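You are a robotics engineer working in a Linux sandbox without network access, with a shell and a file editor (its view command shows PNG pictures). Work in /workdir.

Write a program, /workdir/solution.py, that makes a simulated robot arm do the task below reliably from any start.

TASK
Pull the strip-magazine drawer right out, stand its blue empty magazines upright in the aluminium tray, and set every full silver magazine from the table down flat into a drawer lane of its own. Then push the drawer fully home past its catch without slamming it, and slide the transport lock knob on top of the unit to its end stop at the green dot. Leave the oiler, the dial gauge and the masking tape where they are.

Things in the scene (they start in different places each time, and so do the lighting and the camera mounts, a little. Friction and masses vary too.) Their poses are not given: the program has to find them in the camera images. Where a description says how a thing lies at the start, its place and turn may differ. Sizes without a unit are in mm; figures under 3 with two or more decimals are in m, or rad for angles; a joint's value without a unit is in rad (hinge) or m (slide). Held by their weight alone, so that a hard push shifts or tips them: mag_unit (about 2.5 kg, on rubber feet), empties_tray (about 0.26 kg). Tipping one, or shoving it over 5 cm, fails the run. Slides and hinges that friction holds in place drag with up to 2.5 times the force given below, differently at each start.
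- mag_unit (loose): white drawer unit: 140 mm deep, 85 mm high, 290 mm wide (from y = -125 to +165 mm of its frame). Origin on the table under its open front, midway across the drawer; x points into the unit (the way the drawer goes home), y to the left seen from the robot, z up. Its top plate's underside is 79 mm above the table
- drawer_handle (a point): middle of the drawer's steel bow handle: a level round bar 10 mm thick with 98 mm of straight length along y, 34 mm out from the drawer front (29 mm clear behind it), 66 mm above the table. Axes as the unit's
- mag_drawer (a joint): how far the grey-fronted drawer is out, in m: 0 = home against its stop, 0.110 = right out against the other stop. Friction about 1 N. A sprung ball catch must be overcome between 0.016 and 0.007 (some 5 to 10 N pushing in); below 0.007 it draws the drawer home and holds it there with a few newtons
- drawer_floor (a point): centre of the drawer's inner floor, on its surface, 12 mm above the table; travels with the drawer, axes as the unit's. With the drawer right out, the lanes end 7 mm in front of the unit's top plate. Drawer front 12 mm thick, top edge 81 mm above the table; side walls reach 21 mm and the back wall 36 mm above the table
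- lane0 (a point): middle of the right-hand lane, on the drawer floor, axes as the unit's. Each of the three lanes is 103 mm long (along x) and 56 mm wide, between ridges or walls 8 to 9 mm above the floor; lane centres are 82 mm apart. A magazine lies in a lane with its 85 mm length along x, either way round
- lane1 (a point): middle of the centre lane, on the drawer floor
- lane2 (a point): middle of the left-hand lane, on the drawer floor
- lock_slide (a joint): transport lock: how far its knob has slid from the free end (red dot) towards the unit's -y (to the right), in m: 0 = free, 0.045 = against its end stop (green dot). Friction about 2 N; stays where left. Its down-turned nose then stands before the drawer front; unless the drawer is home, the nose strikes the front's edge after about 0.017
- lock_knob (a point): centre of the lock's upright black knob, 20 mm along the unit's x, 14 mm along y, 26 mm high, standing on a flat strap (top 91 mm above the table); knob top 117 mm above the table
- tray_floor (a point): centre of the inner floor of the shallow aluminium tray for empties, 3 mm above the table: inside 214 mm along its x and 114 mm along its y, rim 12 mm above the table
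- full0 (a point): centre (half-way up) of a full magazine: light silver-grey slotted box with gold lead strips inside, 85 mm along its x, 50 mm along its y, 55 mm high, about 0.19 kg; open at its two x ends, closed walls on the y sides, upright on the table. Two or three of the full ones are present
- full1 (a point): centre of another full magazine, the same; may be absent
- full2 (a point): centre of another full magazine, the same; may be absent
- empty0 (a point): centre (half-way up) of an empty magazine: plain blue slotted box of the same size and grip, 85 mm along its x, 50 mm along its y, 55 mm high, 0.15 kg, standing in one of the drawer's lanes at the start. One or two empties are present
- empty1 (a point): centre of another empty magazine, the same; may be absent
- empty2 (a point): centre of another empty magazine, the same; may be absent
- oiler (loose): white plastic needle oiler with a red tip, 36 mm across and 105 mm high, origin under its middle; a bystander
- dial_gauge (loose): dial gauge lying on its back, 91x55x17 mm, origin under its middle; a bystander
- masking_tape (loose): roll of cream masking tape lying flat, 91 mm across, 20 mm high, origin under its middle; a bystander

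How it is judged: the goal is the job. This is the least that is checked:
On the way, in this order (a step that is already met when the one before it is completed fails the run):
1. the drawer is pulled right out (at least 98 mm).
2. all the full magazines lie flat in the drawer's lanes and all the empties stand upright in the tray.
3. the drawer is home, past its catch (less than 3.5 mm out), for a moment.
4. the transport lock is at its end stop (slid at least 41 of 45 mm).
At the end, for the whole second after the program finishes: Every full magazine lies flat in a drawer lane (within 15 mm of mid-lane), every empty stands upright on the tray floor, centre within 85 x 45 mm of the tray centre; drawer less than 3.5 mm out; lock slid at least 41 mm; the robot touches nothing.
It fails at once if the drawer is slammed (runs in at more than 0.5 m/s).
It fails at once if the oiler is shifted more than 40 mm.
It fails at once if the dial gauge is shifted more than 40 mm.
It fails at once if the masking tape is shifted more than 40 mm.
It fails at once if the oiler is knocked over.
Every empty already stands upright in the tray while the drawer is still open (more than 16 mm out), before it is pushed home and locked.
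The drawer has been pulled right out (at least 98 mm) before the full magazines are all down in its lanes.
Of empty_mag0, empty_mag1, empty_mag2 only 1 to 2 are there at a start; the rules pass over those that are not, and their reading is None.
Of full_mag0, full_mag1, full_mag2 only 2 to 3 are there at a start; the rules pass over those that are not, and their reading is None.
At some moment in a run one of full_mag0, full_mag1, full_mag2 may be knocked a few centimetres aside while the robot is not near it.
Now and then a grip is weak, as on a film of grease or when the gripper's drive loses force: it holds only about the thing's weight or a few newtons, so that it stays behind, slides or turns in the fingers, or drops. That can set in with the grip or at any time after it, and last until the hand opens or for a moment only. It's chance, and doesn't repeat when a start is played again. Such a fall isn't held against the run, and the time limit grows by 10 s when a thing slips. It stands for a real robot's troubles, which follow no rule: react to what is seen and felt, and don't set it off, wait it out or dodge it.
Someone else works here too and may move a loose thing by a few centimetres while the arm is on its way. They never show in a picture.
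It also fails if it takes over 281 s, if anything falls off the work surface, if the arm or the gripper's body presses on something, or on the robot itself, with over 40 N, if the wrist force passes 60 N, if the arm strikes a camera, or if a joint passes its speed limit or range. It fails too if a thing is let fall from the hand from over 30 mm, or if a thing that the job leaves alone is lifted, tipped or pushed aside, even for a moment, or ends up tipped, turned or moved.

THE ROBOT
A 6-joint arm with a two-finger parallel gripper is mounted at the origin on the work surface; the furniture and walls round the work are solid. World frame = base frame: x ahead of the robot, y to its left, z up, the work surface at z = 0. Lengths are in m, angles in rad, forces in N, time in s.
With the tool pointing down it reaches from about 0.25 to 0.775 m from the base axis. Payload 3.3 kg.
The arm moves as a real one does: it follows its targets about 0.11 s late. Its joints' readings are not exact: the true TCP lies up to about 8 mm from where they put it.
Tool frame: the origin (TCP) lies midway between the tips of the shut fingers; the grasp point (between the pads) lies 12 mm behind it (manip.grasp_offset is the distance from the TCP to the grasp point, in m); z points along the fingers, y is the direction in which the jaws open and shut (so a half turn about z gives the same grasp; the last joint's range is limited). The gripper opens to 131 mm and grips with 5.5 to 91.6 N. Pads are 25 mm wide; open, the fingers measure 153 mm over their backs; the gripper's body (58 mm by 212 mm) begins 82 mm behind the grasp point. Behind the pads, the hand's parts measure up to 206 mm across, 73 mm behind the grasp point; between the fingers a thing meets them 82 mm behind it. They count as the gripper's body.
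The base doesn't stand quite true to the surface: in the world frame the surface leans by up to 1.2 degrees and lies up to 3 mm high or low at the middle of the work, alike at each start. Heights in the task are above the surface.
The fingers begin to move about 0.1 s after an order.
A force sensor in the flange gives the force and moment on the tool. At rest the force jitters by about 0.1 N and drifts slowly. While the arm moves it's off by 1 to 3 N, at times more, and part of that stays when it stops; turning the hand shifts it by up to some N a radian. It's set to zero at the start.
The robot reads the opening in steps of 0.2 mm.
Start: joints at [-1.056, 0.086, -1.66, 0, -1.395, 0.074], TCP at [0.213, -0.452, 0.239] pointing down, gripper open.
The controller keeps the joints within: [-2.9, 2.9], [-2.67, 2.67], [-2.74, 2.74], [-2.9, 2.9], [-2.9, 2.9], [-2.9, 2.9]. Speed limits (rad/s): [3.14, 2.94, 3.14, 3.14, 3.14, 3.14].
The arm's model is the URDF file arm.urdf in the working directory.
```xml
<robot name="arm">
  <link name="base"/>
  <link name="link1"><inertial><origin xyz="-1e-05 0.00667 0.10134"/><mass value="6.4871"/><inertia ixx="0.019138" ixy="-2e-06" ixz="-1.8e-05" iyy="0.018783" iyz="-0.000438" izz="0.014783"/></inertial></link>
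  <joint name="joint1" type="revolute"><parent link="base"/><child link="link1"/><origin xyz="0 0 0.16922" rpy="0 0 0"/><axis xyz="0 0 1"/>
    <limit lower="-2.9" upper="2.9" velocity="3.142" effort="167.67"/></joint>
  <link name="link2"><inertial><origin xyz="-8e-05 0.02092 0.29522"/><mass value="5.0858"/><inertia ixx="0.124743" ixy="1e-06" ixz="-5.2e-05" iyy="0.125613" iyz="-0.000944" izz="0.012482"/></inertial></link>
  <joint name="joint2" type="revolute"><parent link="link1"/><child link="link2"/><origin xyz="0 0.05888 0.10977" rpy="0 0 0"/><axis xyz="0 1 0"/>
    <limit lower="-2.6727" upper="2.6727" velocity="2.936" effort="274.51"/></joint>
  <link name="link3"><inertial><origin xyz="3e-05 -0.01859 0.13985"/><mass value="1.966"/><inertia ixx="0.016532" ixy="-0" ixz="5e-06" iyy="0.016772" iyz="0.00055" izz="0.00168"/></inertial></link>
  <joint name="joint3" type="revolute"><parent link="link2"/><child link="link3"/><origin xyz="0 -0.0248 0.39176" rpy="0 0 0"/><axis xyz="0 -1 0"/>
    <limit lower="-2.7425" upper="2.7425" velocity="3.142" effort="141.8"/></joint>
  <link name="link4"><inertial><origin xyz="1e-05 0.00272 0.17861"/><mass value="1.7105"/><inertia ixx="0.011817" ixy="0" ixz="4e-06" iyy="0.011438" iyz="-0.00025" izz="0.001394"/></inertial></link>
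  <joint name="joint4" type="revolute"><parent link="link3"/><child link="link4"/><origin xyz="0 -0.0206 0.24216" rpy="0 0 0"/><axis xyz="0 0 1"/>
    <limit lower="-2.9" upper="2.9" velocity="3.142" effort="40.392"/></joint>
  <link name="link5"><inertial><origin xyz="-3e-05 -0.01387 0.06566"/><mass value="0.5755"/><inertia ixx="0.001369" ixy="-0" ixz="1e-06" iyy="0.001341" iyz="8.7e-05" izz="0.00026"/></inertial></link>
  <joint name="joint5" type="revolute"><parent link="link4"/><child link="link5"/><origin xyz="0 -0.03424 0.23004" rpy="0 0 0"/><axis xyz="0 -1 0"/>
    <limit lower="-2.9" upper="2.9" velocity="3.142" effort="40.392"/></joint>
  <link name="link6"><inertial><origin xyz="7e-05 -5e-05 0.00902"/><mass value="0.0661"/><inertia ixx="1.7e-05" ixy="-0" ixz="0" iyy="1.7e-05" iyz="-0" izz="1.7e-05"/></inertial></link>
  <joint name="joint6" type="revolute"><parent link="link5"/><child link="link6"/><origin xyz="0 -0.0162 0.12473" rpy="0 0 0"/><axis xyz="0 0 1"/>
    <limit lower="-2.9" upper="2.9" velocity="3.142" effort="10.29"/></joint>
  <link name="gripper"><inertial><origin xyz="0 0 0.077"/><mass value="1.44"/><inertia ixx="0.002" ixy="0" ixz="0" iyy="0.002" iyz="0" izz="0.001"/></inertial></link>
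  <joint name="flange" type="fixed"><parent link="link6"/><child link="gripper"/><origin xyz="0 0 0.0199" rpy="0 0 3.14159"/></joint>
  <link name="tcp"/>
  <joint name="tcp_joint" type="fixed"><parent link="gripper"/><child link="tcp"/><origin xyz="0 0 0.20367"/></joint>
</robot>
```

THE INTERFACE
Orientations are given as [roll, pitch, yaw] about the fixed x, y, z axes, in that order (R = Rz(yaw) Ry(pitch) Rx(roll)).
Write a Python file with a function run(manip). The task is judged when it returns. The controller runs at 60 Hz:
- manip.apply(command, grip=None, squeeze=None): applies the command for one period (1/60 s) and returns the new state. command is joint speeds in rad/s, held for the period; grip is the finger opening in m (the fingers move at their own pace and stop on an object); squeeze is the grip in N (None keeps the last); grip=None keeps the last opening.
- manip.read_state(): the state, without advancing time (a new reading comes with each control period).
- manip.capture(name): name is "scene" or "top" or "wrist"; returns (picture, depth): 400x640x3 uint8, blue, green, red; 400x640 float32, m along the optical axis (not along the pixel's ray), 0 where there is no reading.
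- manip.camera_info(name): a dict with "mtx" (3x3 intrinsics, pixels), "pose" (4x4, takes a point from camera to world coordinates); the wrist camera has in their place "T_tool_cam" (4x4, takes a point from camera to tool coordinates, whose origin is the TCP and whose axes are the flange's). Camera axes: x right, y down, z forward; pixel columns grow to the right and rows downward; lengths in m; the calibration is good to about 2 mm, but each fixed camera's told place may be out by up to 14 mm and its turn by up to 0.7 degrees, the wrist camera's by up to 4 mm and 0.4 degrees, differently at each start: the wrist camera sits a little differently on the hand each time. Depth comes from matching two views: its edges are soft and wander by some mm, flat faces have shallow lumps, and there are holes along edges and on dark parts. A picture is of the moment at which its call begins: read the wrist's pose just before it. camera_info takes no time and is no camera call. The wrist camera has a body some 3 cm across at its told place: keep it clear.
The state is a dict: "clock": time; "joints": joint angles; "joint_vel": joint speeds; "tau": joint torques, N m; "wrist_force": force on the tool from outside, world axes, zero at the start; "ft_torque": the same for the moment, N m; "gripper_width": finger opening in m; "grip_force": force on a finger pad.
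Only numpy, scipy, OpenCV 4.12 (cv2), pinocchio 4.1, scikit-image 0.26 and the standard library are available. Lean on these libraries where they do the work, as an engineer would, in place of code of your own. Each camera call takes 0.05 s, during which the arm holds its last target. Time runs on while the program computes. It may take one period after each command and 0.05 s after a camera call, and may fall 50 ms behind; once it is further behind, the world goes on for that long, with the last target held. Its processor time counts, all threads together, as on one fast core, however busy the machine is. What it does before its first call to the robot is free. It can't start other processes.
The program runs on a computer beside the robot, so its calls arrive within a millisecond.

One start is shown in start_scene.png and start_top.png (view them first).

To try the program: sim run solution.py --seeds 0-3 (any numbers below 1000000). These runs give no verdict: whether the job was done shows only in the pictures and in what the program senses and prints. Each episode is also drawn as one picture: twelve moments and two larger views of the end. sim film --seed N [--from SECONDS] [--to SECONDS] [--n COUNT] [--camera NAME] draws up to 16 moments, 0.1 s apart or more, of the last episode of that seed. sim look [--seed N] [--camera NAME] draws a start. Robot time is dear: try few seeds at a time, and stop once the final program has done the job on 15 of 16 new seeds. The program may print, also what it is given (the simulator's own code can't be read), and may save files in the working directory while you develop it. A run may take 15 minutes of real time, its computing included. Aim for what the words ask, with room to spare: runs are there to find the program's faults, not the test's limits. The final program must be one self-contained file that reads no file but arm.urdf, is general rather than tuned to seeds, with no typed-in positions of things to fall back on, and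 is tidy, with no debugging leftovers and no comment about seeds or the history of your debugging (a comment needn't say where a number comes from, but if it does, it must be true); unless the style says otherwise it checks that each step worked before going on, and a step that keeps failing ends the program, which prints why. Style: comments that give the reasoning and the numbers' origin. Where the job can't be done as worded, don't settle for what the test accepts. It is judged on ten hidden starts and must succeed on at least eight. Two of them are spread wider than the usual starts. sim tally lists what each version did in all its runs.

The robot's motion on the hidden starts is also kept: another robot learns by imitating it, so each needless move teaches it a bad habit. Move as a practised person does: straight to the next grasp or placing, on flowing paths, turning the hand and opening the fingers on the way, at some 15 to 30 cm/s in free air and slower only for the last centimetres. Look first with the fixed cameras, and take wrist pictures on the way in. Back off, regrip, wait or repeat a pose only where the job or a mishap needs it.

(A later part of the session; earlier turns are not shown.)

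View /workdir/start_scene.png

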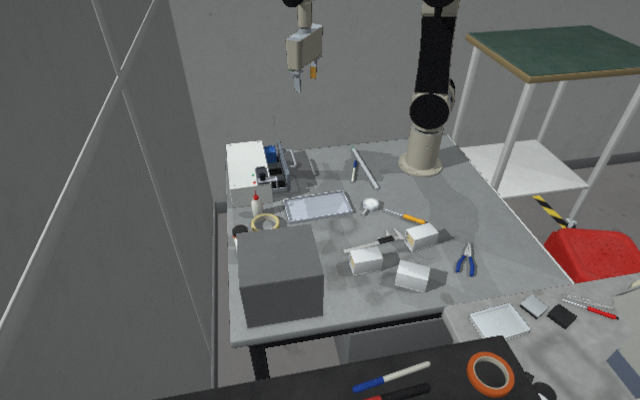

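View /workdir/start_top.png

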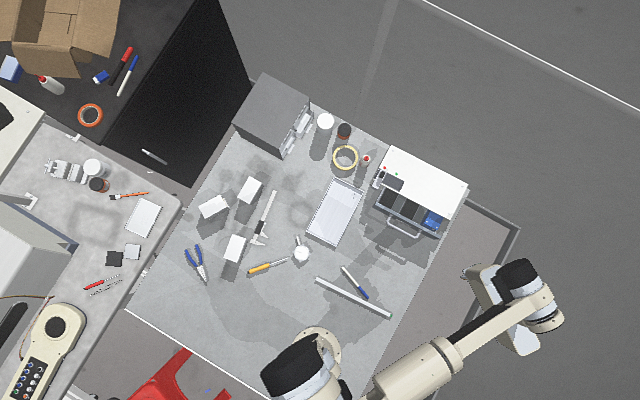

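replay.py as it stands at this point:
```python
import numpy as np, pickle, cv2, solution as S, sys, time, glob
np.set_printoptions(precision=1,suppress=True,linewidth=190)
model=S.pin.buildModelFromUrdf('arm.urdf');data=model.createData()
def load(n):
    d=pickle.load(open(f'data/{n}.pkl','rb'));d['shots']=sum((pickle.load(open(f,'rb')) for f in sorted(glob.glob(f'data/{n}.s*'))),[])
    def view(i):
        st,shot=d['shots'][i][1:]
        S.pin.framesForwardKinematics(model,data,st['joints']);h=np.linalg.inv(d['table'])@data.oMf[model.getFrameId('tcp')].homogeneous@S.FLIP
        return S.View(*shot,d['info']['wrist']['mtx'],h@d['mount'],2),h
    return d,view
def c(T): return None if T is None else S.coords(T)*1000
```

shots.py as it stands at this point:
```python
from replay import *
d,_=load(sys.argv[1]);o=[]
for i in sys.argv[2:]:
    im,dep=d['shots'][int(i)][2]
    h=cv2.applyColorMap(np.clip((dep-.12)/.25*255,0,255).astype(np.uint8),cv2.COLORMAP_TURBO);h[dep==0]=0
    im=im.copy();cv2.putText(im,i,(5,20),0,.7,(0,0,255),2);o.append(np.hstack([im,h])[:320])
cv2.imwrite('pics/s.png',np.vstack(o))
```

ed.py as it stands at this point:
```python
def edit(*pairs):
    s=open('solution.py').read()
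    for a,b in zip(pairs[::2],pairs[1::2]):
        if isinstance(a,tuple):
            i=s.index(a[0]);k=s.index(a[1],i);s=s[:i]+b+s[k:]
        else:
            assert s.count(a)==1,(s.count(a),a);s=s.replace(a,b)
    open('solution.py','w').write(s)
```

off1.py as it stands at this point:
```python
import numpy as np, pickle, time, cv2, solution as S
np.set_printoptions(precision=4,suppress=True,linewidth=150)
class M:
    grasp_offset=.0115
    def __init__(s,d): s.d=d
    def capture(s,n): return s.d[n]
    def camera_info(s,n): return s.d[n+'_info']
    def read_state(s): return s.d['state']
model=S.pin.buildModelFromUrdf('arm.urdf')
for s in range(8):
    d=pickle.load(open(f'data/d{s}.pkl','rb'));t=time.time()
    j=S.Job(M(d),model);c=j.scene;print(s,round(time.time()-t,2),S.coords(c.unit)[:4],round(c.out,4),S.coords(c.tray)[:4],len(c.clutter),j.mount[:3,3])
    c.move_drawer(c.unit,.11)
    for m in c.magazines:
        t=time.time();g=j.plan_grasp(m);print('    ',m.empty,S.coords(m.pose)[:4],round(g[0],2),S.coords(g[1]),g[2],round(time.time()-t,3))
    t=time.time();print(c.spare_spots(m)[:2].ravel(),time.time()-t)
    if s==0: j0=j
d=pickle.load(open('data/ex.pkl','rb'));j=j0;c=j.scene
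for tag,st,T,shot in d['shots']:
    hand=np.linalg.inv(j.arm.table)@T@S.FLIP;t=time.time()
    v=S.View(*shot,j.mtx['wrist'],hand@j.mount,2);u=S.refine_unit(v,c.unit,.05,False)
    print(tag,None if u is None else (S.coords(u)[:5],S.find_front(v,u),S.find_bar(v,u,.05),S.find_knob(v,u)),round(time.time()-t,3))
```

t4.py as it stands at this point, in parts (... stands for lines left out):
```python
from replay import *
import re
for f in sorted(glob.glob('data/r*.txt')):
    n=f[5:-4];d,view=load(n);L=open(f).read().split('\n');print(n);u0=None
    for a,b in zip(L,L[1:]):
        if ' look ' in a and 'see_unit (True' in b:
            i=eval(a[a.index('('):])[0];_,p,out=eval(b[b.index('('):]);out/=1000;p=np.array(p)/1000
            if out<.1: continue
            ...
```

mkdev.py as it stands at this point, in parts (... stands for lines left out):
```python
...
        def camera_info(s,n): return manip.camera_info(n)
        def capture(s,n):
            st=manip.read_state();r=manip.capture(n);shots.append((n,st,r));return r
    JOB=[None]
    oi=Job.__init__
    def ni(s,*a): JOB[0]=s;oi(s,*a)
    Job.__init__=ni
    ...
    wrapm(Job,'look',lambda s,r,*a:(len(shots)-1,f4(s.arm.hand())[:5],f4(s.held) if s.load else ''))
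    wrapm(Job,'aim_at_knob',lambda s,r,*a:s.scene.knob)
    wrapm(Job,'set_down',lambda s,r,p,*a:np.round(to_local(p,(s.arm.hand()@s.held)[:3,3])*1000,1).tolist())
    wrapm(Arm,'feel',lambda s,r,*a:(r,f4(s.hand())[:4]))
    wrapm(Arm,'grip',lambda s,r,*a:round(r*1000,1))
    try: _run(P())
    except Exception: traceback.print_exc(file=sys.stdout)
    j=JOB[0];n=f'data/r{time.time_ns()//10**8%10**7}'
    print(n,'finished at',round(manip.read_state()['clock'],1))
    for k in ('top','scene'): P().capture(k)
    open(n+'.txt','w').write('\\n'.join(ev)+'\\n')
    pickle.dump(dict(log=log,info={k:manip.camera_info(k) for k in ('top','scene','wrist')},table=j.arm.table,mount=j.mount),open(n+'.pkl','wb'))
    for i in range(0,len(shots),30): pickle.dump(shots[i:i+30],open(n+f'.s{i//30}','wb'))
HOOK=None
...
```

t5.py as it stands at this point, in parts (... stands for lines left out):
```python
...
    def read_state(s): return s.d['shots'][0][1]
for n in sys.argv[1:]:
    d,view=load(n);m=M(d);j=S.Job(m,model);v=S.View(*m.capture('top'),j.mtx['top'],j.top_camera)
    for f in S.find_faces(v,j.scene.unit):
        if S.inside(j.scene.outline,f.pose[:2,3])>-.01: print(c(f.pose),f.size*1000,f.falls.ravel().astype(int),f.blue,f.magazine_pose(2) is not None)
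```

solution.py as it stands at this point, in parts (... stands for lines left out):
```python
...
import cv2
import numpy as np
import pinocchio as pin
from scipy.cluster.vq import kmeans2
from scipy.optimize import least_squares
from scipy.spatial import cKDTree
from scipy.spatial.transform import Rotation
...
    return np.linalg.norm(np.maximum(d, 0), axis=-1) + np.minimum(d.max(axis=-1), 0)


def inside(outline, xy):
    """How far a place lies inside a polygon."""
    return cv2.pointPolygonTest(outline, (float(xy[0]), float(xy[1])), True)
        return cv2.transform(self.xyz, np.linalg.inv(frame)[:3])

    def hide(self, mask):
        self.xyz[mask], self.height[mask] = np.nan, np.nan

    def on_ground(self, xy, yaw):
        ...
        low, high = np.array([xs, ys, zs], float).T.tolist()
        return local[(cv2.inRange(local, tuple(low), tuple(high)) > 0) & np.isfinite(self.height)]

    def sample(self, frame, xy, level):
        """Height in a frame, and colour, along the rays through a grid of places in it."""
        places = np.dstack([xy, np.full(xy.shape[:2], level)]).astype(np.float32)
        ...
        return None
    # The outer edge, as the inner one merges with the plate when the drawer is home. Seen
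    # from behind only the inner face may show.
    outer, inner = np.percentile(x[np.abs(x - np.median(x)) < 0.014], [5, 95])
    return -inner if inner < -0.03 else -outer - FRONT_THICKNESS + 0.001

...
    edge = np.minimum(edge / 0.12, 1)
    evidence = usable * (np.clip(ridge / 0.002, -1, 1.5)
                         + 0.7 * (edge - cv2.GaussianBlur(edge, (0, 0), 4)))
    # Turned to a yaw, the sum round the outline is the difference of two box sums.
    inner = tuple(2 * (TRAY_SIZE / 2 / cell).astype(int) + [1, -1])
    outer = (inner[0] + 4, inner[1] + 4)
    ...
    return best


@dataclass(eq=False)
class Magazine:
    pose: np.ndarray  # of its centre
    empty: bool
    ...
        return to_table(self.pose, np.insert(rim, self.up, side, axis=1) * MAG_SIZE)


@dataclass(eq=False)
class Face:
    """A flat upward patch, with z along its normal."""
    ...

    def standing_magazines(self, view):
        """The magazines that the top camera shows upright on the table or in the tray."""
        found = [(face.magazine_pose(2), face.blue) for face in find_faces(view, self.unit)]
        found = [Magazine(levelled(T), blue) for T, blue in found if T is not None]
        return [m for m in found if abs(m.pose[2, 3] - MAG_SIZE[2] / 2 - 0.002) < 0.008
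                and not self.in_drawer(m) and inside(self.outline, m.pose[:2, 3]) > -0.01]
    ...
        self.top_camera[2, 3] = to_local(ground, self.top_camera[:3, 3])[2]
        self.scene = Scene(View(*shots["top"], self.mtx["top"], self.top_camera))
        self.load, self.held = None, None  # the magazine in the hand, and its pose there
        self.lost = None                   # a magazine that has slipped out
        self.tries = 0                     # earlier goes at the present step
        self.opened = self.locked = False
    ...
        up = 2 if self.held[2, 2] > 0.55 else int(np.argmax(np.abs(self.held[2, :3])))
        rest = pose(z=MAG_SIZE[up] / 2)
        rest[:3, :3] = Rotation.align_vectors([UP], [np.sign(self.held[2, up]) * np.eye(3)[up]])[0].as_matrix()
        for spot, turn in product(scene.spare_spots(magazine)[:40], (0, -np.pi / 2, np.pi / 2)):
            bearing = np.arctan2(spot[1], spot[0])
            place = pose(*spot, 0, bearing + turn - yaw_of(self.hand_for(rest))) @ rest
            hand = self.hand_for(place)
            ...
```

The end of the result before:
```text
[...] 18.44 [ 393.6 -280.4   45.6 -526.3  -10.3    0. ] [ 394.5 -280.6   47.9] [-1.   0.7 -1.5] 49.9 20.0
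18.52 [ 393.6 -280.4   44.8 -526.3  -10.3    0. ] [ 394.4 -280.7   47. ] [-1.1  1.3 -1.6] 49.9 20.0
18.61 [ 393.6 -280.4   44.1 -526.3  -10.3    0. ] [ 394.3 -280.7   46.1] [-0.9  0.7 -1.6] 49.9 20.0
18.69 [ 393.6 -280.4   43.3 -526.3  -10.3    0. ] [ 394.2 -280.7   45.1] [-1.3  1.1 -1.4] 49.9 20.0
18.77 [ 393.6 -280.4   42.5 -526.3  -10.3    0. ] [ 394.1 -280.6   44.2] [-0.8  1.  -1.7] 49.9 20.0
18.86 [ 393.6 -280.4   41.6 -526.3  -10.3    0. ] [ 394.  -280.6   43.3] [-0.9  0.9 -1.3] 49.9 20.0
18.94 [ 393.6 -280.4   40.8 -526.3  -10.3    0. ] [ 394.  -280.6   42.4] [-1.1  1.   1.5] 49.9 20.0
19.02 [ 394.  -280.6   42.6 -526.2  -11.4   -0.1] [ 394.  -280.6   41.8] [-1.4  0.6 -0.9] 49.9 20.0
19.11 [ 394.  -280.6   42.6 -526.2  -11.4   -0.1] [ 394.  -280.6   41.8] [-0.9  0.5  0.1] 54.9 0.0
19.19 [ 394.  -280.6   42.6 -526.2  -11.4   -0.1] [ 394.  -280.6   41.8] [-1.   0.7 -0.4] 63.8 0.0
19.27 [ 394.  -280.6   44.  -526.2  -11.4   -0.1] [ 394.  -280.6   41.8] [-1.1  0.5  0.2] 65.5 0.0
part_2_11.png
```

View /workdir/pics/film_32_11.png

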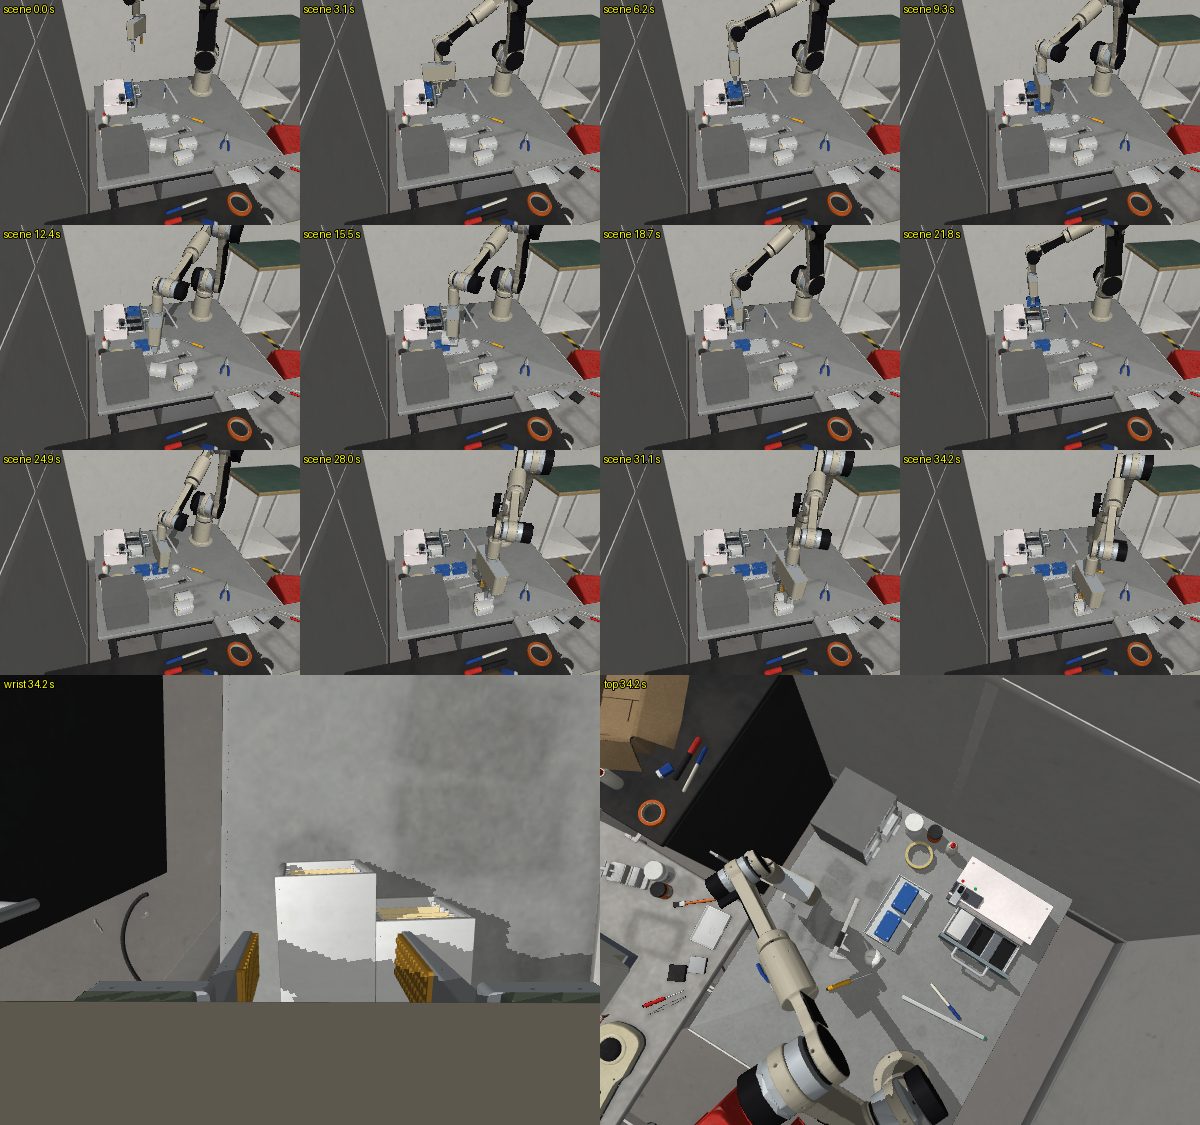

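```bash
cd /workdir; cat > t6.py <<'E'
from replay import *
for f in sorted(glob.glob('data/r*.txt')):
    n=f[5:-4];d,view=load(n);L=open(f).read().split('\n');print(n)
    for a,b in zip(L,L[1:]):
        if ' look ' in a and 'see_unit (True' in b:
            i=eval(a[a.index('('):])[0];_,p,out=eval(b[b.index('('):]);u=S.pose(*np.array(p)/1000)
            v,h=view(i);x,y,z=cv2.split(v.local(h));v.hide((abs(x)<.045)&(abs(y)<.11)&(z>-.003))
            P=v.points(u,(-0.15,-0.004),(-0.11,0.11),(.074,.085))*1000;r=S.find_front(v,u)
            if r is not None and (abs(r*1000-out)>2.2 or 20<out<105 and out>90): print('  ',i,S.to_local(u,h[:3,3])*1000,out,round(r*1000,1),len(P),np.percentile(P[:,0],[5,25,50,75,95]))
E
python3 t6.py; python3 shots.py r2281889 13 14 17
```

View /workdir/pics/s.png

```text
r2281797
   31 [-25.4 -77.9 120.3] 83.4 80.7 220 [-89.2 -86.3 -83.1 -81.4 -76.9]
r2281888
r2281889
   14 [-59.5  81.6 125.8] 101.5 101.5 87 [-110.4 -110.  -109.4 -108.   -68.8]
r2281933
r2282564
r2282616
r2282624
```

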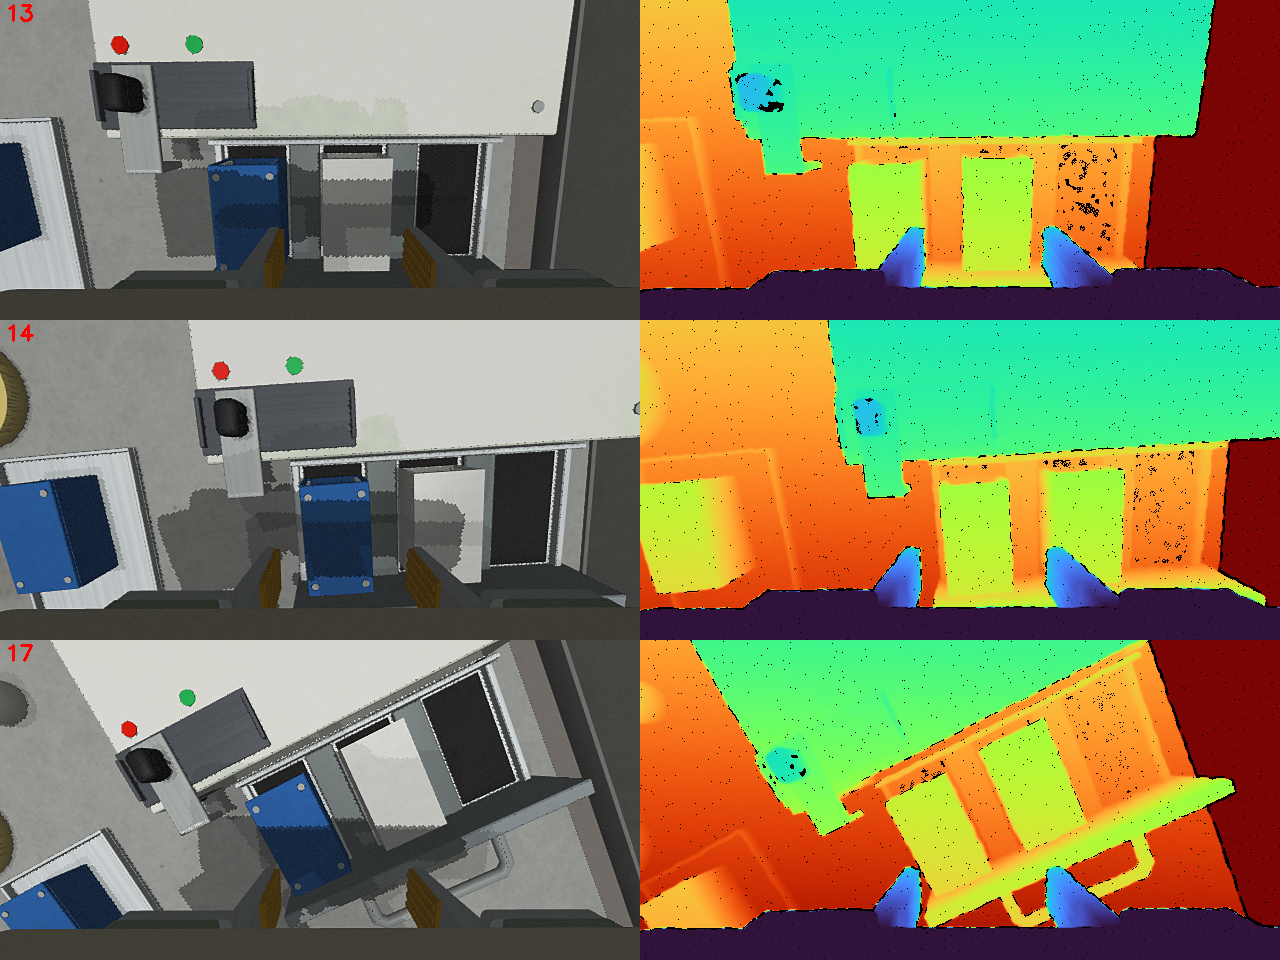

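```bash
cd /workdir; sed -n '/^class Face/,/^def find_held/p;/    def approach/,/    # ---- drawer and lock/p;/    def grasps/,/    # ---- setting it down/p;/    def see_magazines/,/^# ---/p' solution.py
```

```text
class Face:
    """A flat upward patch, with z along its normal."""
    pose: np.ndarray
    size: np.ndarray   # along its x and y
    falls: np.ndarray  # [axis, low or high side]: a real edge, not one that a finger hides
    blue: bool
    slack: float       # by how much its size may be wrong

    def magazine_pose(self, up, partly=False):
        """Pose of a magazine with this face on top and its axis `up` along the normal, or
        None if the size is wrong. If it may be `partly` hidden, the real edges place it."""
        full, whole = np.sort(np.delete(MAG_SIZE, up))[::-1], self.falls.all(axis=1)
        fits = []
        for yaw, size in ((0.0, full), (np.pi / 2, full[::-1])):
            missing = size - self.size
            may_miss = np.where(partly & (self.falls.sum(axis=1) == 1), 0.5 * size, self.slack)
            if np.all((missing > -self.slack) & (missing < may_miss)) and min(missing) < self.slack:
                shift = (self.falls[:, 0].astype(int) - self.falls[:, 1]) * missing / 2
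                fits.append((np.abs(missing) @ np.where(whole, 1, 0.2), pose(*shift, 0, yaw)))
        if not fits:
            return None
        turn = (pose(pitch=-np.pi / 2), pose(roll=np.pi / 2), pose())[up]
        return self.pose @ min(fits, key=lambda fit: fit[0])[1] @ pose(z=-MAG_SIZE[up] / 2) @ turn


def falling_sides(view, frame, size):
    """Which sides of a rectangle have lower ground just beyond them."""
    beyond = np.array([[np.insert([along * size[1 - axis]], axis, side * (size[axis] / 2 + 0.007))
                        for along in np.linspace(-0.4, 0.4, 9)]
                       for axis in (0, 1) for side in (-1, 1)])
    return ((view.sample(frame, beyond, 0.0)[0] < -0.004).mean(axis=1) > 0.3).reshape(2, 2)


def find_faces(view, unit):
    """Flat upward patches of about a magazine's size, other than parts of the unit's top."""
    smooth = cv2.GaussianBlur(view.xyz, (5, 5), 1.2)
    x, y, z = cv2.split(np.cross(cv2.Sobel(smooth, -1, 1, 0), cv2.Sobel(smooth, -1, 0, 1)))
    flat = (z * z > 0.8 * (x * x + y * y)) & (view.height > 0.025) & (view.height < 0.16)
    flat = cv2.morphologyEx(flat.astype(np.uint8), cv2.MORPH_OPEN, np.ones((3, 3)))
    count, labels, stats, _ = cv2.connectedComponentsWithStats(flat, connectivity=4)
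    faces, top_area = [], MAG_SIZE[0] * MAG_SIZE[1]
    for label in range(1, count):
        left, top, columns, rows, pixels = stats[label]
        if pixels < 60:
            continue
        crop = np.s_[max(top - 4, 0):top + rows + 4, max(left - 4, 0):left + columns + 4]
        core, xyz = labels[crop] == label, view.xyz[crop]
        pixel = np.median(view.depth[crop][core]) * view.stride / view.mtx[0, 0]
        if pixels * pixel ** 2 > 3.5 * top_area:
            continue
        # The slope test wears the edges away: grow the patch back within its own plane.
        frame = plane_frame(fit_plane(xyz[core], (1.0, 0.005)), xyz[core].mean(axis=0)[:2])
        local = to_local(frame, xyz)
        to_core, to_others = (cv2.distanceTransform((~mask).astype(np.uint8), cv2.DIST_L2, 3)
                              for mask in (core, flat[crop] > core))
        patch = (to_core < np.minimum(to_others, 4)) & (np.abs(local[..., 2]) < 2.2 * pixel)
        if patch.sum() < 60:
            continue
        xy, blue = local[patch][:, :2], is_blue(view.colour[crop][patch])
        # Magazines that touch make one patch, which is cut up by its area.
        centre, length, _, angle = bounding_rectangle(xy)
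        parts = round(len(xy) * pixel ** 2 / (0.95 * top_area)) if length > 0.095 else 1
        part_of = np.zeros(len(xy), int)
        if parts > 1:
            starts = centre + np.outer(np.linspace(-0.3, 0.3, parts) * length,
                                       [np.cos(angle), np.sin(angle)])
            part_of = kmeans2(xy, starts, minit="matrix")[1]
        for part in np.unique(part_of):
            mine = part_of == part
            centre, length, width, angle = bounding_rectangle(xy[mine])
            T, size = frame @ pose(*centre, 0, angle), np.array([length, width])
            x, y, z = to_local(unit, T[:3, 3])
            if not (0 < x < UNIT_DEPTH and UNIT_RIGHT < y < UNIT_LEFT and z < 0.1):
                faces.append(Face(T, size, falling_sides(view, T, size), blue[mine].mean() > 0.5,
                                  slack=0.006 + 3 * pixel))
    return faces


def find_held(view, hand):
    def see_magazines(self, view, wanted=None, but=None):
        """Update the magazines that show whole, or the wanted one even in part. Returns
        them and the faces left over. Nearest pairs are matched first, so that a magazine
        that has been moved cannot take its neighbour's face."""
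        faces = find_faces(view, self.unit)
        pairs = [(m, face, face.magazine_pose(m.up, m is wanted)) for m in self.magazines
                 for face in faces if m is not but and face.blue == m.empty]
        pairs = [(distance(m.pose, T), m, face, T) for m, face, T in pairs if T is not None]
        seen = []
        for gap, magazine, face, T in sorted(pairs, key=lambda pair: pair[0]):
            reach = 0.04 if self.in_drawer(magazine) else 0.08
            if gap < reach and magazine not in seen and face in faces:
                if not (self.in_drawer(magazine) or magazine.empty):
                    self.register(magazine, magazine.pose, T)
                magazine.update(T)
                seen.append(magazine)
                faces.remove(face)
        return seen, faces


# ------------------------------------------------------------------------- the job
    def approach(self, goal, aim, gate, opening=None, on_leaving=None):
        """Arch over to a goal for the hand and start down to `gate` short of it. aim(view)
        gives the goal afresh, or None; it is asked on coming near and again on the way
        down. Returns the final goal, with the hand still moving."""
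        def hover(T):
            return coords(pose(z=gate) @ T if self.load else T @ pose(z=gate))

        arm, hand = self.arm, self.arm.hand()
        # Higher for a leaning hand, and for a wider view if the step has failed before.
        leaning = min(hand[2, 2], goal[2, 2]) < 0.85
        cruise = max(CRUISE_Z + 0.04 * leaning + 0.02 * min(self.tries, 3), hover(goal)[2] + 0.01)
        # It sets off sideways once clear of the drawer's front, or of the other magazines.
        clear = UNIT_TOP if distance(hand, self.scene.unit) < 0.22 else 0.06
        clear = max(clear + (0.022 if self.load else 0.0), min(hand[2, 3] + 0.035, CRUISE_Z - 0.01))
        if arm.goal[2] > cruise:
            arm.to_height(min(arm.goal[2], cruise + 0.03), SLOW)
        else:
            arm.to_height(cruise)
        arm.until(lambda: arm.at[2] > (cruise - 0.03 if leaning else clear))
        corner = self.detour(arm.goal, hover(goal))
        if corner is not None:
            arm.across(corner)
            arm.until(arm.slowing)
        arm.across(hover(goal))
        arm.until(lambda: arm.hand()[2, 3] > KNOB_TOP)
        arm.opening = opening or arm.opening
        if on_leaving:
            on_leaving(self.look())
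        arm.until(lambda: arm.to_go() < 0.06)
        fresh = aim(self.look())
        goal = goal if fresh is None else fresh
        arm.across(hover(goal))
        for _ in range(4):
            arm.until(lambda: arm.to_go() < 0.012)
            arm.to_height(hover(goal)[2])
            arm.until(arm.slowing)
            goal = aim(self.look())
            if goal is None:
                raise Retry("the goal is not in the wrist camera's sight")
            arm.across(hover(goal))
            if arm.to_go() < 0.006:
                return goal
        raise Retry("the goal keeps moving")

    def take_hold(self, goal):
        """Down the last stretch and shut the fingers. Returns the width they stop at."""
        arm = self.arm
        arm.until(lambda: arm.to_go() < 0.003 and abs(arm.width - arm.opening) < 0.003)
        arm.glide(coords(goal) - arm.goal, NEAR)
        arm.until()
        return arm.grip(0.0)

    # ---- drawer and lock
    def grasps(self, magazine):
        """(cost, hand in the magazine's frame, opening). A standing magazine is best taken
        by its side walls from straight above; a fallen one with the hand halfway between
        upright and its top, so that it can be stood up. Any other grasp only serves to move
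        it to where there is room."""
        up = np.sign(magazine.pose[2, magazine.up]) * np.eye(3)[magazine.up]
        for jaw, side in product(np.delete(range(3), magazine.up), (1, -1)):
            y = side * np.eye(3)[jaw]
            above = np.eye(4)
            above[:3, :3] = np.column_stack([np.cross(y, up), y, up])
            standing = magazine.up == 2
            leans = [(0.0 if standing and jaw == 1 else 3.0, lean) for lean in (0, -0.25, -0.45)]
            if not standing and jaw != 2:
                leans.append((-1.0, np.copysign(np.pi / 4, above[2, 0])))
            for (cost, lean), along, play in product(leans, (0, -0.015, 0.015), (0.020, 0.014, 0.009)):
                grasp = above @ pose(along, pitch=lean) @ pose(z=-GRIP_DEPTH)
                turn = abs(wrap(yaw_of(magazine.pose @ grasp) - yaw_of(self.scene.unit)))
                yield (cost + 0.4 * turn + 2 * abs(lean) + 30 * abs(along) + 20 * (0.020 - play),
                       grasp, MAG_SIZE[jaw] + play)

    def plan_grasp(self, magazine):
        """The cheapest of the grasps, each millimetre short of 6 mm clearance costing dear."""
        obstacles = self.scene.obstacles(magazine, magazine.pose, 0.2 if magazine.up == 2 else 0.3)
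        obstacles = obstacles[obstacles[:, 2] > 0.01]
        best = (np.inf, None, None)
        for cost, grasp, opening in sorted(self.grasps(magazine), key=lambda option: option[0]):
            if cost >= best[0]:
                break
            hand = magazine.pose @ grasp
            if within_reach(hand):
                gap = hand_clearance(hand, opening, obstacles, self.mount[:3, 3])
                cost += 600 * max(0.006 - gap, 0)
                if cost < best[0]:
                    best = (cost, grasp, opening)
        if best[1] is None:
            raise GiveUp("a magazine lies out of reach")
        return best

    def pick(self, magazine):
        arm, scene = self.arm, self.scene
        _, grasp, opening = self.plan_grasp(magazine)
        planned_for = magazine.pose

        def aim(view):
            nonlocal grasp, planned_for
            if scene.in_drawer(magazine) and scene.see_unit(view):
                self.expect_open()
            if magazine not in scene.see_magazines(view, magazine)[0]:
                return None
            if distance(planned_for, magazine.pose) > 0.006:
                _, grasp, arm.opening = self.plan_grasp(magazine)
                planned_for = magazine.pose
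            return magazine.pose @ grasp

        # The tips wait 17 mm short of it.
        gate = np.abs(grasp[:3, 2]) @ MAG_SIZE / 2 + GRIP_DEPTH + 0.017
        goal = self.approach(magazine.pose @ grasp, aim, gate, opening)
        opening, jaw = arm.opening, np.argmax(np.abs(grasp[:3, 1]))
        width = self.take_hold(goal)
        if abs(width - MAG_SIZE[jaw]) > 0.0025:
            arm.grip(opening)
            if jaw and abs(width - MAG_SIZE[3 - jaw]) < 0.002:  # 50 mm and 55 mm look alike
                magazine.pose = magazine.pose @ pose(roll=np.pi / 2)
                magazine.guess_top()
            raise Retry(f"the fingers shut to {width * 1000:.0f} mm on the magazine")
        # The pads have pulled it square and to the middle. Its ends are alike.
        self.held = np.linalg.inv(grasp)
        if self.held[1, 1] < -0.9:
            self.held = self.held @ pose(yaw=np.pi)
        self.load, arm.held_width = magazine, width

    def recover(self):
        """Look down from where the hand lost the magazine, higher at each try."""
        arm, magazine = self.arm, self.lost
        arm.to_height(max(arm.goal[2], CRUISE_Z + 0.01 + 0.05 * min(self.tries, 3)))
        arm.until(arm.slowing)
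        arm.across(arm.goal * [1, 1, 1, 1, 0, 0])
        arm.until()
        arm.pause(0.15)
        view = self.look()
        self.scene.see_unit(view)
        _, faces = self.scene.see_magazines(view, but=magazine)
        known = [m.pose[:3, 3] for m in self.scene.magazines if m is not magazine]
        for face, up in product(sorted(faces, key=lambda f: distance(f.pose, magazine.pose)), (2, 0)):
            T = face.magazine_pose(up)
            if (T is None or face.blue != magazine.empty or distance(T, magazine.pose) > 0.25
                    or np.linalg.norm(known - T[:3, 3], axis=1).min() < 0.04
                    or (up == 0 and T[2, 3] < 0.036)):  # jars are lower than a magazine on end
                continue
            magazine.pose, magazine.drift, self.lost = T, T[:2, 3] - magazine.pose[:2, 3], None
            magazine.guess_top()
            magazine.placed = self.scene.lies_right(magazine)
            return
        raise Retry("the magazine that slipped is not in sight")

    # ---- setting it down
```

```bash
cd /workdir; grep -c best_box solution.py; cat > e8.py <<'E'
from ed import edit
edit(
"from scipy.cluster.vq import kmeans2\n","",
"def inside(outline, xy):",'''def best_box(terms, axis, yaws, allowed=None):
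    """Template matching with boxes. Terms are (image over the grid of axis, box size in
    cells); returns the highest total of their box sums, and its place and yaw."""
    best = (-np.inf, None, None)
    for yaw in yaws:
        turn = cv2.getRotationMatrix2D(((len(axis) - 1) / 2,) * 2, np.degrees(yaw), 1)
        total = sum(cv2.boxFilter(cv2.warpAffine(image.astype(np.float32), turn, image.shape),
                                  -1, size, normalize=False) for image, size in terms)
        _, score, _, cell = cv2.minMaxLoc(total, allowed)
        if score > best[0]:
            cell = cv2.invertAffineTransform(turn) @ [*cell, 1]
            best = (score, axis[0] + (axis[1] - axis[0]) * cell, yaw)
    return best


def inside(outline, xy):''',
("    # Turned to a yaw, the sum round","@dataclass(eq=False)\nclass Magazine"),'''    # The sum round the outline, two cells wide, is the difference of two box sums.
    inner = tuple(2 * (TRAY_SIZE / 2 / cell).astype(int) + [1, -1])
    outer = (inner[0] + 4, inner[1] + 4)
    near = (np.linalg.norm(grid(axis, axis), axis=2) < reach).astype(np.uint8)
    score, offset, yaw = best_box([(evidence, outer), (-evidence, inner)], axis, yaws, near)
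    # The mean evidence is about 0.9 on a whole tray and 0.5 on one that the hand half hides.
    found = score > 0.25 * (np.prod(outer) - np.prod(inner))
    return view.on_ground(centre + offset, yaw) if found else None


''',
"def find_faces(view, unit):",'''def split_tops(view, frame, xy, pixel):
    """Poses of the magazines' tops that touch and so make one patch, xy in its frame. Each
    is the rectangle that best covers the patch and best borders on lower ground; what the
    hand hides may be either."""
    cell, radius = 0.0025, np.linalg.norm(xy, axis=1).max() + 0.03
    axis = np.arange(-radius, radius, cell)
    places = grid(axis, axis)
    on = cKDTree(xy).query(places, distance_upper_bound=pixel)[0] < pixel
    off = ~on & (view.sample(frame, places, 0.0)[0] < -0.006)
    inner, outer = (33, 19), (39, 25)  # cells: just inside a top, and 6 mm outside it
    tops, taken = [], np.zeros_like(on)
    while len(tops) < 3 and (on & ~taken).sum() > 0.3 * np.prod(inner):
        cover = np.select([taken | off, on], [-4.0, 1.0], 0.7)
        near = cv2.dilate((on & ~taken).astype(np.uint8), np.ones((5, 5)))
        _, centre, yaw = best_box([(cover - 1.5 * off - 4 * ~(near | off | taken).astype(bool) * (
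            view.sample(frame, places, 0.0)[0] < 0.006), inner), (1.5 * off, outer)],
            axis, np.radians(np.arange(0, 180, 3)))
        gap = rectangle_gap((places - centre) @ pose(yaw=yaw)[:2, :2], 0, MAG_SIZE[:2] / 2)
        if np.mean((on & ~taken)[gap < 0]) < 0.3 or np.mean((off | taken)[gap < -0.003]) > 0.08:
            break
        tops.append(pose(*centre, 0, yaw))
        taken |= gap < -0.001
    return tops


def find_faces(view, unit):''',
("        near = cv2.dilate((on & ~taken)","        gap = rectangle_gap((places"),'''        _, centre, yaw = best_box([(cover - 1.5 * off, inner), (1.5 * off, outer)], axis,
                                  np.radians(np.arange(0, 180, 3)))
''',
("        # Magazines that touch make one patch, which is cut","    return faces\n"),'''        x, y, z = to_local(unit, frame[:3, 3])
        if 0 < x < UNIT_DEPTH and UNIT_RIGHT < y < UNIT_LEFT and z < 0.1:
            continue
        centre, *size, angle = bounding_rectangle(xy)
        size, slack = np.array(size), 0.006 + 3 * pixel
        if np.all(size < MAG_SIZE[:2] + slack):
            T = frame @ pose(*centre, 0, angle)
            faces.append(Face(T, size, falling_sides(view, T, size), blue.mean() > 0.5, slack))
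        elif size[0] < 0.27 and size[1] > 0.04 and inside(outline, frame[:2, 3]) > -0.02:
            for top in split_tops(view, frame, xy, pixel):
                mine = rectangle_gap((xy - top[:2, 3]) @ top[:2, :2], 0, MAG_SIZE[:2] / 2) < 0
                faces.append(Face(frame @ top, MAG_SIZE[:2], np.ones((2, 2), bool),
                                  blue[mine].mean() > 0.5, slack))
''',
"def find_faces(view, unit):","def find_faces(view, unit, outline):",
"for face in find_faces(view, self.unit)]","\n                 for face in find_faces(view, self.unit, self.outline)]",
"face.blue) \n","face.blue)\n",
"faces = find_faces(view, self.unit)","faces = find_faces(view, self.unit, self.outline)",
"    def sample(self, frame",'''    def tops(self):
        """Points on flat tops above the table: no side faces, no soft edges."""
        height = np.nan_to_num(self.height)
        steady = cv2.morphologyEx(height, cv2.MORPH_GRADIENT, np.ones((3, 3))) < 0.006
        return self.xyz[::2, ::2][(steady & (height > 0.012))[::2, ::2]]

    def sample(self, frame''',
"        self.xyz[mask], self.height[mask] = np.nan, np.nan",
'''        """Blank some points, and the soft edge that trails from them."""
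        mask = cv2.dilate(mask.astype(np.uint8), np.ones((5, 5))) > 0
        self.xyz[mask], self.height[mask] = np.nan, np.nan''',
"    outer, inner = np.percentile(x[np.abs(x - np.median(x)) < 0.014], [5, 95])","    outer, inner = np.percentile(x[np.abs(x - np.median(x)) < 0.011], [5, 92])",
# approach
"else T @ pose(z=gate))","else T @ pose(z=gate / T[2, 2]))",
"""        arm.until(lambda: arm.to_go() < 0.06)
""","""        arm.until(lambda: arm.to_go() < 0.06 and arm.hand()[2, 3] > cruise - 0.025)
""",
"""            if arm.to_go() < 0.006:
                return goal
""","""            if arm.to_go() < 0.007:
                return goal
            if arm.to_go() > 0.03:  # too far to sweep the hand's body among tall things
                arm.to_height(cruise)
""",
("    def plan_grasp(self","        opening, jaw = arm.opening"),'''    def plan_grasp(self, magazine, view=None, earlier=None):
        """The cheapest of the grasps, each millimetre short of 6 mm clearance costing dear:
        (cost, grasp, opening, clearance). All that a wrist view shows counts as in the way
        too, and an earlier choice is not dropped for a trifle."""
        radius = 0.2 if magazine.up == 2 else 0.3
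        obstacles = self.scene.obstacles(magazine, magazine.pose, radius)
        obstacles = obstacles[obstacles[:, 2] > 0.01]
        if view:
            tops = view.tops()
            beyond = (np.abs(to_local(magazine.pose, tops)) - MAG_SIZE / 2).max(axis=1)
            obstacles = np.vstack([obstacles, tops[(beyond > 0.005) & (beyond < 0.04)]])
        options = [(cost - 0.4 * (earlier is not None and np.allclose(grasp, earlier)), grasp, opening)
                   for cost, grasp, opening in self.grasps(magazine)]
        best = (np.inf, None)
        for cost, grasp, opening in sorted(options, key=lambda option: option[0]):
            if cost >= best[0]:
                break
            hand = magazine.pose @ grasp
            if within_reach(hand):
                gap = hand_clearance(hand, opening, obstacles, self.mount[:3, 3])
                cost += 700 * max(0.006 - gap, 0)
                if cost < best[0]:
                    best = (cost, grasp, opening, gap)
        if best[1] is None:
            raise GiveUp("a magazine lies out of reach")
        return best

    def pick(self, magazine):
        arm, scene = self.arm, self.scene
        _, grasp, opening, _ = self.plan_grasp(magazine)

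        def aim(view):
            nonlocal grasp
            if scene.in_drawer(magazine) and scene.see_unit(view):
                self.expect_open()
            seen = magazine in scene.see_magazines(view, magazine)[0]
            self.lost = None if seen else magazine
            if not seen:
                return None
            _, grasp, arm.opening, gap = self.plan_grasp(magazine, view, grasp)
            if gap < 0.001:
                raise Retry("there is no room for the hand round a magazine")
            return magazine.pose @ grasp

        gate = MAG_SIZE[magazine.up] / 2 + GRIP_DEPTH + 0.017  # the tips 17 mm above it
        goal = self.approach(magazine.pose @ grasp, aim, gate, opening)
''',
("    def recover(self):","        arm.until()\n        arm.pause(0.15)"),'''    def recover(self):
        """Look down from where the magazine was lost. Each further try is from higher up
        and further back, as the hand hides what lies behind its fingers."""
        arm, magazine = self.arm, self.lost
        arm.to_height(max(arm.goal[2], CRUISE_Z + 0.01 + 0.05 * min(self.tries, 3)))
        arm.until(arm.slowing)
        back = pose(*arm.goal[:4]) @ pose(-0.04 if 0 < self.tries < 3 else 0.0)
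        arm.across(coords(back))
''',
"""        for spot, turn in product(scene.spare_spots(magazine)[:40], (0, -np.pi / 2, np.pi / 2)):
""","""        twist = self.arm.goal[3] - bearing_of(self.arm.hand())
        turns = sorted((0, -np.pi / 2, np.pi / 2), key=lambda turn: abs(turn - twist))
        for spot, turn in product(scene.spare_spots(magazine)[:40], turns):
""",
"    lost = None                   # a magazine that has slipped out".replace("    lost","self.lost"),"self.lost = None                   # a magazine that is not where it was",
'"the magazine that slipped is not in sight"','"the lost magazine is not in sight"',
)
s=open('mkdev.py').read()
s=s.replace("""    except Exception: traceback.print_exc(file=sys.stdout)
""","""    except BaseException: print(traceback.format_exc()[-900:])
""").replace("""    print(n,'finished at',round(manip.read_state()['clock'],1))
    for k in ('top','scene'): P().capture(k)
""","""    print(n,'finished at',round(log[-1][0]['clock'],1))
    try:
        for k in ('top','scene'): P().capture(k)
    except BaseException: pass
""").replace("info={k:manip.camera_info(k) for k in ('top','scene','wrist')}","info=INFO").replace("    JOB=[None]\n","    JOB=[None];INFO={k:manip.camera_info(k) for k in ('top','scene','wrist')}\n")
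s=s.replace("    wrapm(Arm,'feel'","    wrapm(Job,'plan_grasp',lambda s,r,*a:(round(r[0],2),f4(r[1]),r[2],round(r[3],4)))\n    wrapm(Arm,'feel'")
open('mkdev.py','w').write(s)
E
python3 e8.py; sed -n '/^def split_tops/,/^def find_faces/p' solution.py; sed -i 's/S.find_faces(v,j.scene.unit)/S.find_faces(v,j.scene.unit,j.scene.outline)/' t5.py; python3 off1.py | cut -c1-100 | head -16; python3 t6.py; rm data/r*; python3 mkdev.py; sim run dev.py --seeds 11; cut -c1-220 data/r*.txt | awk '$1+0>23 && $1+0<42'
```

```text
0
def split_tops(view, frame, xy, pixel):
    """Poses of the magazines' tops that touch and so make one patch, xy in its frame. Each
    is the rectangle that best covers the patch and best borders on lower ground; what the
    hand hides may be either."""
    cell, radius = 0.0025, np.linalg.norm(xy, axis=1).max() + 0.03
    axis = np.arange(-radius, radius, cell)
    places = grid(axis, axis)
    on = cKDTree(xy).query(places, distance_upper_bound=pixel)[0] < pixel
    off = ~on & (view.sample(frame, places, 0.0)[0] < -0.006)
    inner, outer = (33, 19), (39, 25)  # cells: just inside a top, and 6 mm outside it
    tops, taken = [], np.zeros_like(on)
    while len(tops) < 3 and (on & ~taken).sum() > 0.3 * np.prod(inner):
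        cover = np.select([taken | off, on], [-4.0, 1.0], 0.7)
        _, centre, yaw = best_box([(cover - 1.5 * off, inner), (1.5 * off, outer)], axis,
                                  np.radians(np.arange(0, 180, 3)))
        gap = rectangle_gap((places - centre) @ pose(yaw=yaw)[:2, :2], 0, MAG_SIZE[:2] / 2)
        if np.mean((on & ~taken)[gap < 0]) < 0.3 or np.mean((off | taken)[gap < -0.003]) > 0.08:
            break
        tops.append(pose(*centre, 0, yaw))
        taken |= gap < -0.001
    return tops


def find_faces(view, unit, outline):
0 0.5 [ 0.4616 -0.2778  0.0003 -0.567 ] 0.0502 [ 0.5506  0.0461  0.0001 -0.5321] 3670 [0.0712 0.0134
     False [0.6414 0.2877 0.0288 2.5679] 0.0 [ 0.      0.     -0.005  -3.1416 -0.      0.    ] 0.07 
     False [0.5349 0.3346 0.0281 2.7581] 0.07 [ 0.      0.     -0.005  -3.1416 -0.      0.    ] 0.07
     False [0.4063 0.3284 0.0275 2.1285] 0.18 [ 0.      0.     -0.005  -3.1416 -0.      0.    ] 0.07
     True [ 0.3683 -0.3155  0.0398 -0.567 ] 0.0 [ 0.     0.    -0.005  0.    -0.     0.   ] 0.07 0.0
     True [ 0.4123 -0.2463  0.0398 -0.567 ] 0.0 [ 0.     0.    -0.005  0.    -0.     0.   ] 0.07 0.0
[ 0.36 -0.06  0.38 -0.04] 0.006467580795288086
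1 0.37 [ 0.4765 -0.2542  0.0001 -0.4951] 0.0501 [ 0.5158  0.0351 -0.     -0.4602] 4281 [0.071  0.009
     False [0.5997 0.2035 0.0286 2.8342] 0.08 [ 0.      0.     -0.005  -3.1416 -0.      0.    ] 0.07
     False [0.4598 0.3277 0.0274 2.0496] 0.24 [ 0.      0.     -0.005  -3.1416 -0.      0.    ] 0.07
     True [ 0.3861 -0.2985  0.0396 -0.4951] 0.0 [ 0.     0.    -0.005  0.    -0.     0.   ] 0.07 0.0
[ 0.22 -0.24  0.32 -0.06] 0.006322145462036133
2 0.43 [ 0.4808 -0.263   0.0001 -0.5421] 0.0555 [ 0.5254  0.0212  0.     -0.577 ] 3534 [0.0722 0.013
     False [0.6275 0.2068 0.0287 2.2827] 0.58 [ 0.015   0.     -0.005  -3.1416 -0.      0.    ] 0.07
     False [0.5222 0.27   0.0275 2.4861] 0.05 [ 0.      0.     -0.005  -3.1416 -0.      0.    ] 0.07
     False [0.4687 0.4341 0.0292 2.5166] 0.03 [ 0.      0.     -0.005  -3.1416 -0.      0.    ] 0.07
r2281797
   31 [-25.4 -77.9 120.3] 83.4 80.9 148 [-87.5 -85.  -82.8 -81.6 -80.8]
   32 [-101.   -19.4  136.8] 78.5 80.8 916 [-90.8 -88.6 -85.7 -82.9 -80.5]
r2281888
r2281889
   30 [-125.2   20.   140.1] 107.9 110.2 661 [-120.1 -117.9 -115.1 -112.2 -109.8]
r2281933
r2282564
   26 [-124.8   19.9  141.6] 107.3 109.7 636 [-119.5 -117.3 -114.6 -111.7 -109.3]
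   27 [-148.4   -1.2  130.7] 106.3 108.5 788 [-118.8 -116.9 -113.8 -110.7 -108.1]
r2282616
r2282624
   24 [-123.7   -1.9  139.4] 107.1 109.5 818 [-119.5 -117.2 -114.4 -111.5 -109.1]
seed 11: ran (63.91 s, 0.41 s of it while the program computed)
  peaks (forces smoothed over 0.04 s; joint_speed as a share of its limit): {'wrist_N': 18.35, 'joint_speed': 0.59}; upsets: ['full_mag2 knocked at 24.0 s']
  printed:
    Done: magazines exchanged, drawer home and locked.
    data/r2329358 finished at 62.4
seed 11 drawn, picture: /workdir/pics/film_33_11.png
1 run
 23.42- 23.52 look (16, [445.8, -23.2, 142.1, -525.1, -9.2], [-0.2, 0.0, 5.4, 0.0, 11.2, 0.0])
 23.52- 23.52 see_magazines [(0, [470.9, -171.3, 40.7, -565.8, -0.7, -10.9]), (1, [550.1, -1.1, 30.8, -527.3, 1.3, -10.3])]
 23.52- 23.52 see_tray (True, [503.9, 27.2, -0.7, -512.8])
 23.93- 24.03 look (17, [462.8, 51.8, 126.6, -514.2, -18.2], [-0.1, 0.0, 5.4, 0.0, 9.7, 0.0])
 24.03- 24.03 see_magazines [(1, [551.1, -1.0, 30.9, -556.2, -0.9, -10.5])]
 24.03- 24.03 see_tray (True, [504.4, 26.2, -0.6, -547.7])
 24.45- 25.55 feel (True, [461.6, 52.9, 26.0, -547.2])
 25.55- 25.77 grip 63.2
 24.45- 25.77 set_down [0.3, 0.3, 1.3]
 25.77- 25.77 plan_grasp (np.float64(0.08), [0.0, 0.0, -5.0, -3141.6, -0.0, 0.0], np.float64(0.07), np.float64(0.0065))
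 25.77- 25.77 plan_grasp (np.float64(0.48), [15.0, 0.0, -5.0, -3141.6, -0.0, 0.0], np.float64(0.07), np.float64(0.0181))
 25.77- 25.77 plan_grasp (np.float64(0.08), [0.0, 0.0, -5.0, -3141.6, -0.0, 0.0], np.float64(0.07), np.float64(0.0065))
 27.20- 27.30 look (18, [545.3, 275.7, 143.2, -392.9, -9.2], '')
 27.30- 27.30 see_magazines [(0, [569.9, 342.9, 25.3, 2722.7, -1.2, 11.3]), (0, [525.7, 305.1, 25.9, 2722.7, -1.2, 11.3])]
 27.30- 27.35 plan_grasp (np.float64(3.57), [0.0, 0.0, -5.0, 1570.8, -0.0, 0.0], np.float64(0.10500000000000001), np.float64(0.0146))
 28.95- 29.05 look (19, [572.8, 344.4, 120.6, -1987.7, -4.2], '')
 29.05- 29.05 see_magazines [(0, [567.9, 342.5, 25.6, 2722.7, -5.6, 3.4]), (0, [524.8, 307.0, 25.9, 2722.7, -5.6, 3.4])]
 29.05- 29.10 plan_grasp (np.float64(3.17), [0.0, 0.0, -5.0, 1570.8, -0.0, 0.0], np.float64(0.10500000000000001), np.float64(0.0124))
 29.85- 30.13 grip 83.8
 25.77- 30.13 pick =======
 31.43- 31.53 look (20, [446.6, 339.2, 142.2, -1169.9, 1.4], [0.0, -0.0, 5.0, -1570.8, 0.0, 0.0])
 31.92- 32.02 look (21, [403.0, 341.2, 125.2, -871.3, 2.5], [0.0, -0.0, 5.0, -1570.8, 0.0, 0.0])
 32.22- 34.12 feel (True, [400.2, 340.4, 21.0, -865.9])
 34.12- 34.37 grip 101.6
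 30.13- 34.37 put_aside =======
 34.37- 34.37 plan_grasp (np.float64(0.5), [0.0, 0.0, -5.0, -3141.6, -0.0, 0.0], np.float64(0.07), np.float64(0.0384))
 34.37- 34.37 plan_grasp (np.float64(0.05), [0.0, 0.0, -5.0, -3141.6, -0.0, 0.0], np.float64(0.07), 0.05)
 34.37- 34.37 plan_grasp (np.float64(0.5), [0.0, 0.0, -5.0, -3141.6, -0.0, 0.0], np.float64(0.07), np.float64(0.0384))
 35.63- 35.73 look (22, [401.0, 339.5, 140.2, 53.0, -2.4], '')
 35.73- 35.73 see_magazines [(0, [400.1, 341.1, 25.5, -2427.2, -10.9, 5.4]), (0, [525.4, 303.9, 25.3, 2753.5, -1.3, 15.1])]
 35.73- 35.73 plan_grasp (np.float64(0.11), [0.0, 0.0, -5.0, -3141.6, -0.0, 0.0], np.float64(0.07), np.float64(0.041))
 36.33- 36.43 look (23, [402.8, 343.3, 120.1, 710.8, 1.2], '')
 36.43- 36.43 see_magazines [(0, [400.8, 340.9, 25.5, 3827.6, -8.6, 7.7]), (0, [525.5, 304.8, 25.8, 2752.3, 4.0, 11.1])]
 36.43- 36.43 plan_grasp (np.float64(0.1), [0.0, 0.0, -5.0, -3141.6, -0.0, 0.0], np.float64(0.07), np.float64(0.04))
 37.27- 37.55 grip 50.1
 34.37- 37.55 pick =======
 40.12- 40.22 look (24, [422.2, -176.6, 142.1, -416.2, 0.2], [0.1, 0.0, 5.3, 0.0, 1.4, 0.0])
 40.22- 40.22 see_unit (False, [475.2, -269.7, 2.4, -552.3, 0.0], 109.0)
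 40.47- 40.57 look (25, [426.2, -238.3, 137.0, -546.1, -2.2], [0.1, 0.0, 5.3, 0.0, 1.3, 0.0])
 40.57- 40.57 see_unit (True, [475.5, -271.4, 2.5, -550.4, 0.0], 109.0)
 40.88- 42.12 feel (True, [426.9, -241.3, 36.7, -550.9])
 40.88- 42.33 set_down [0.4, 0.3, -0.3]
 37.55- 42.33 put_in_lane =======
```

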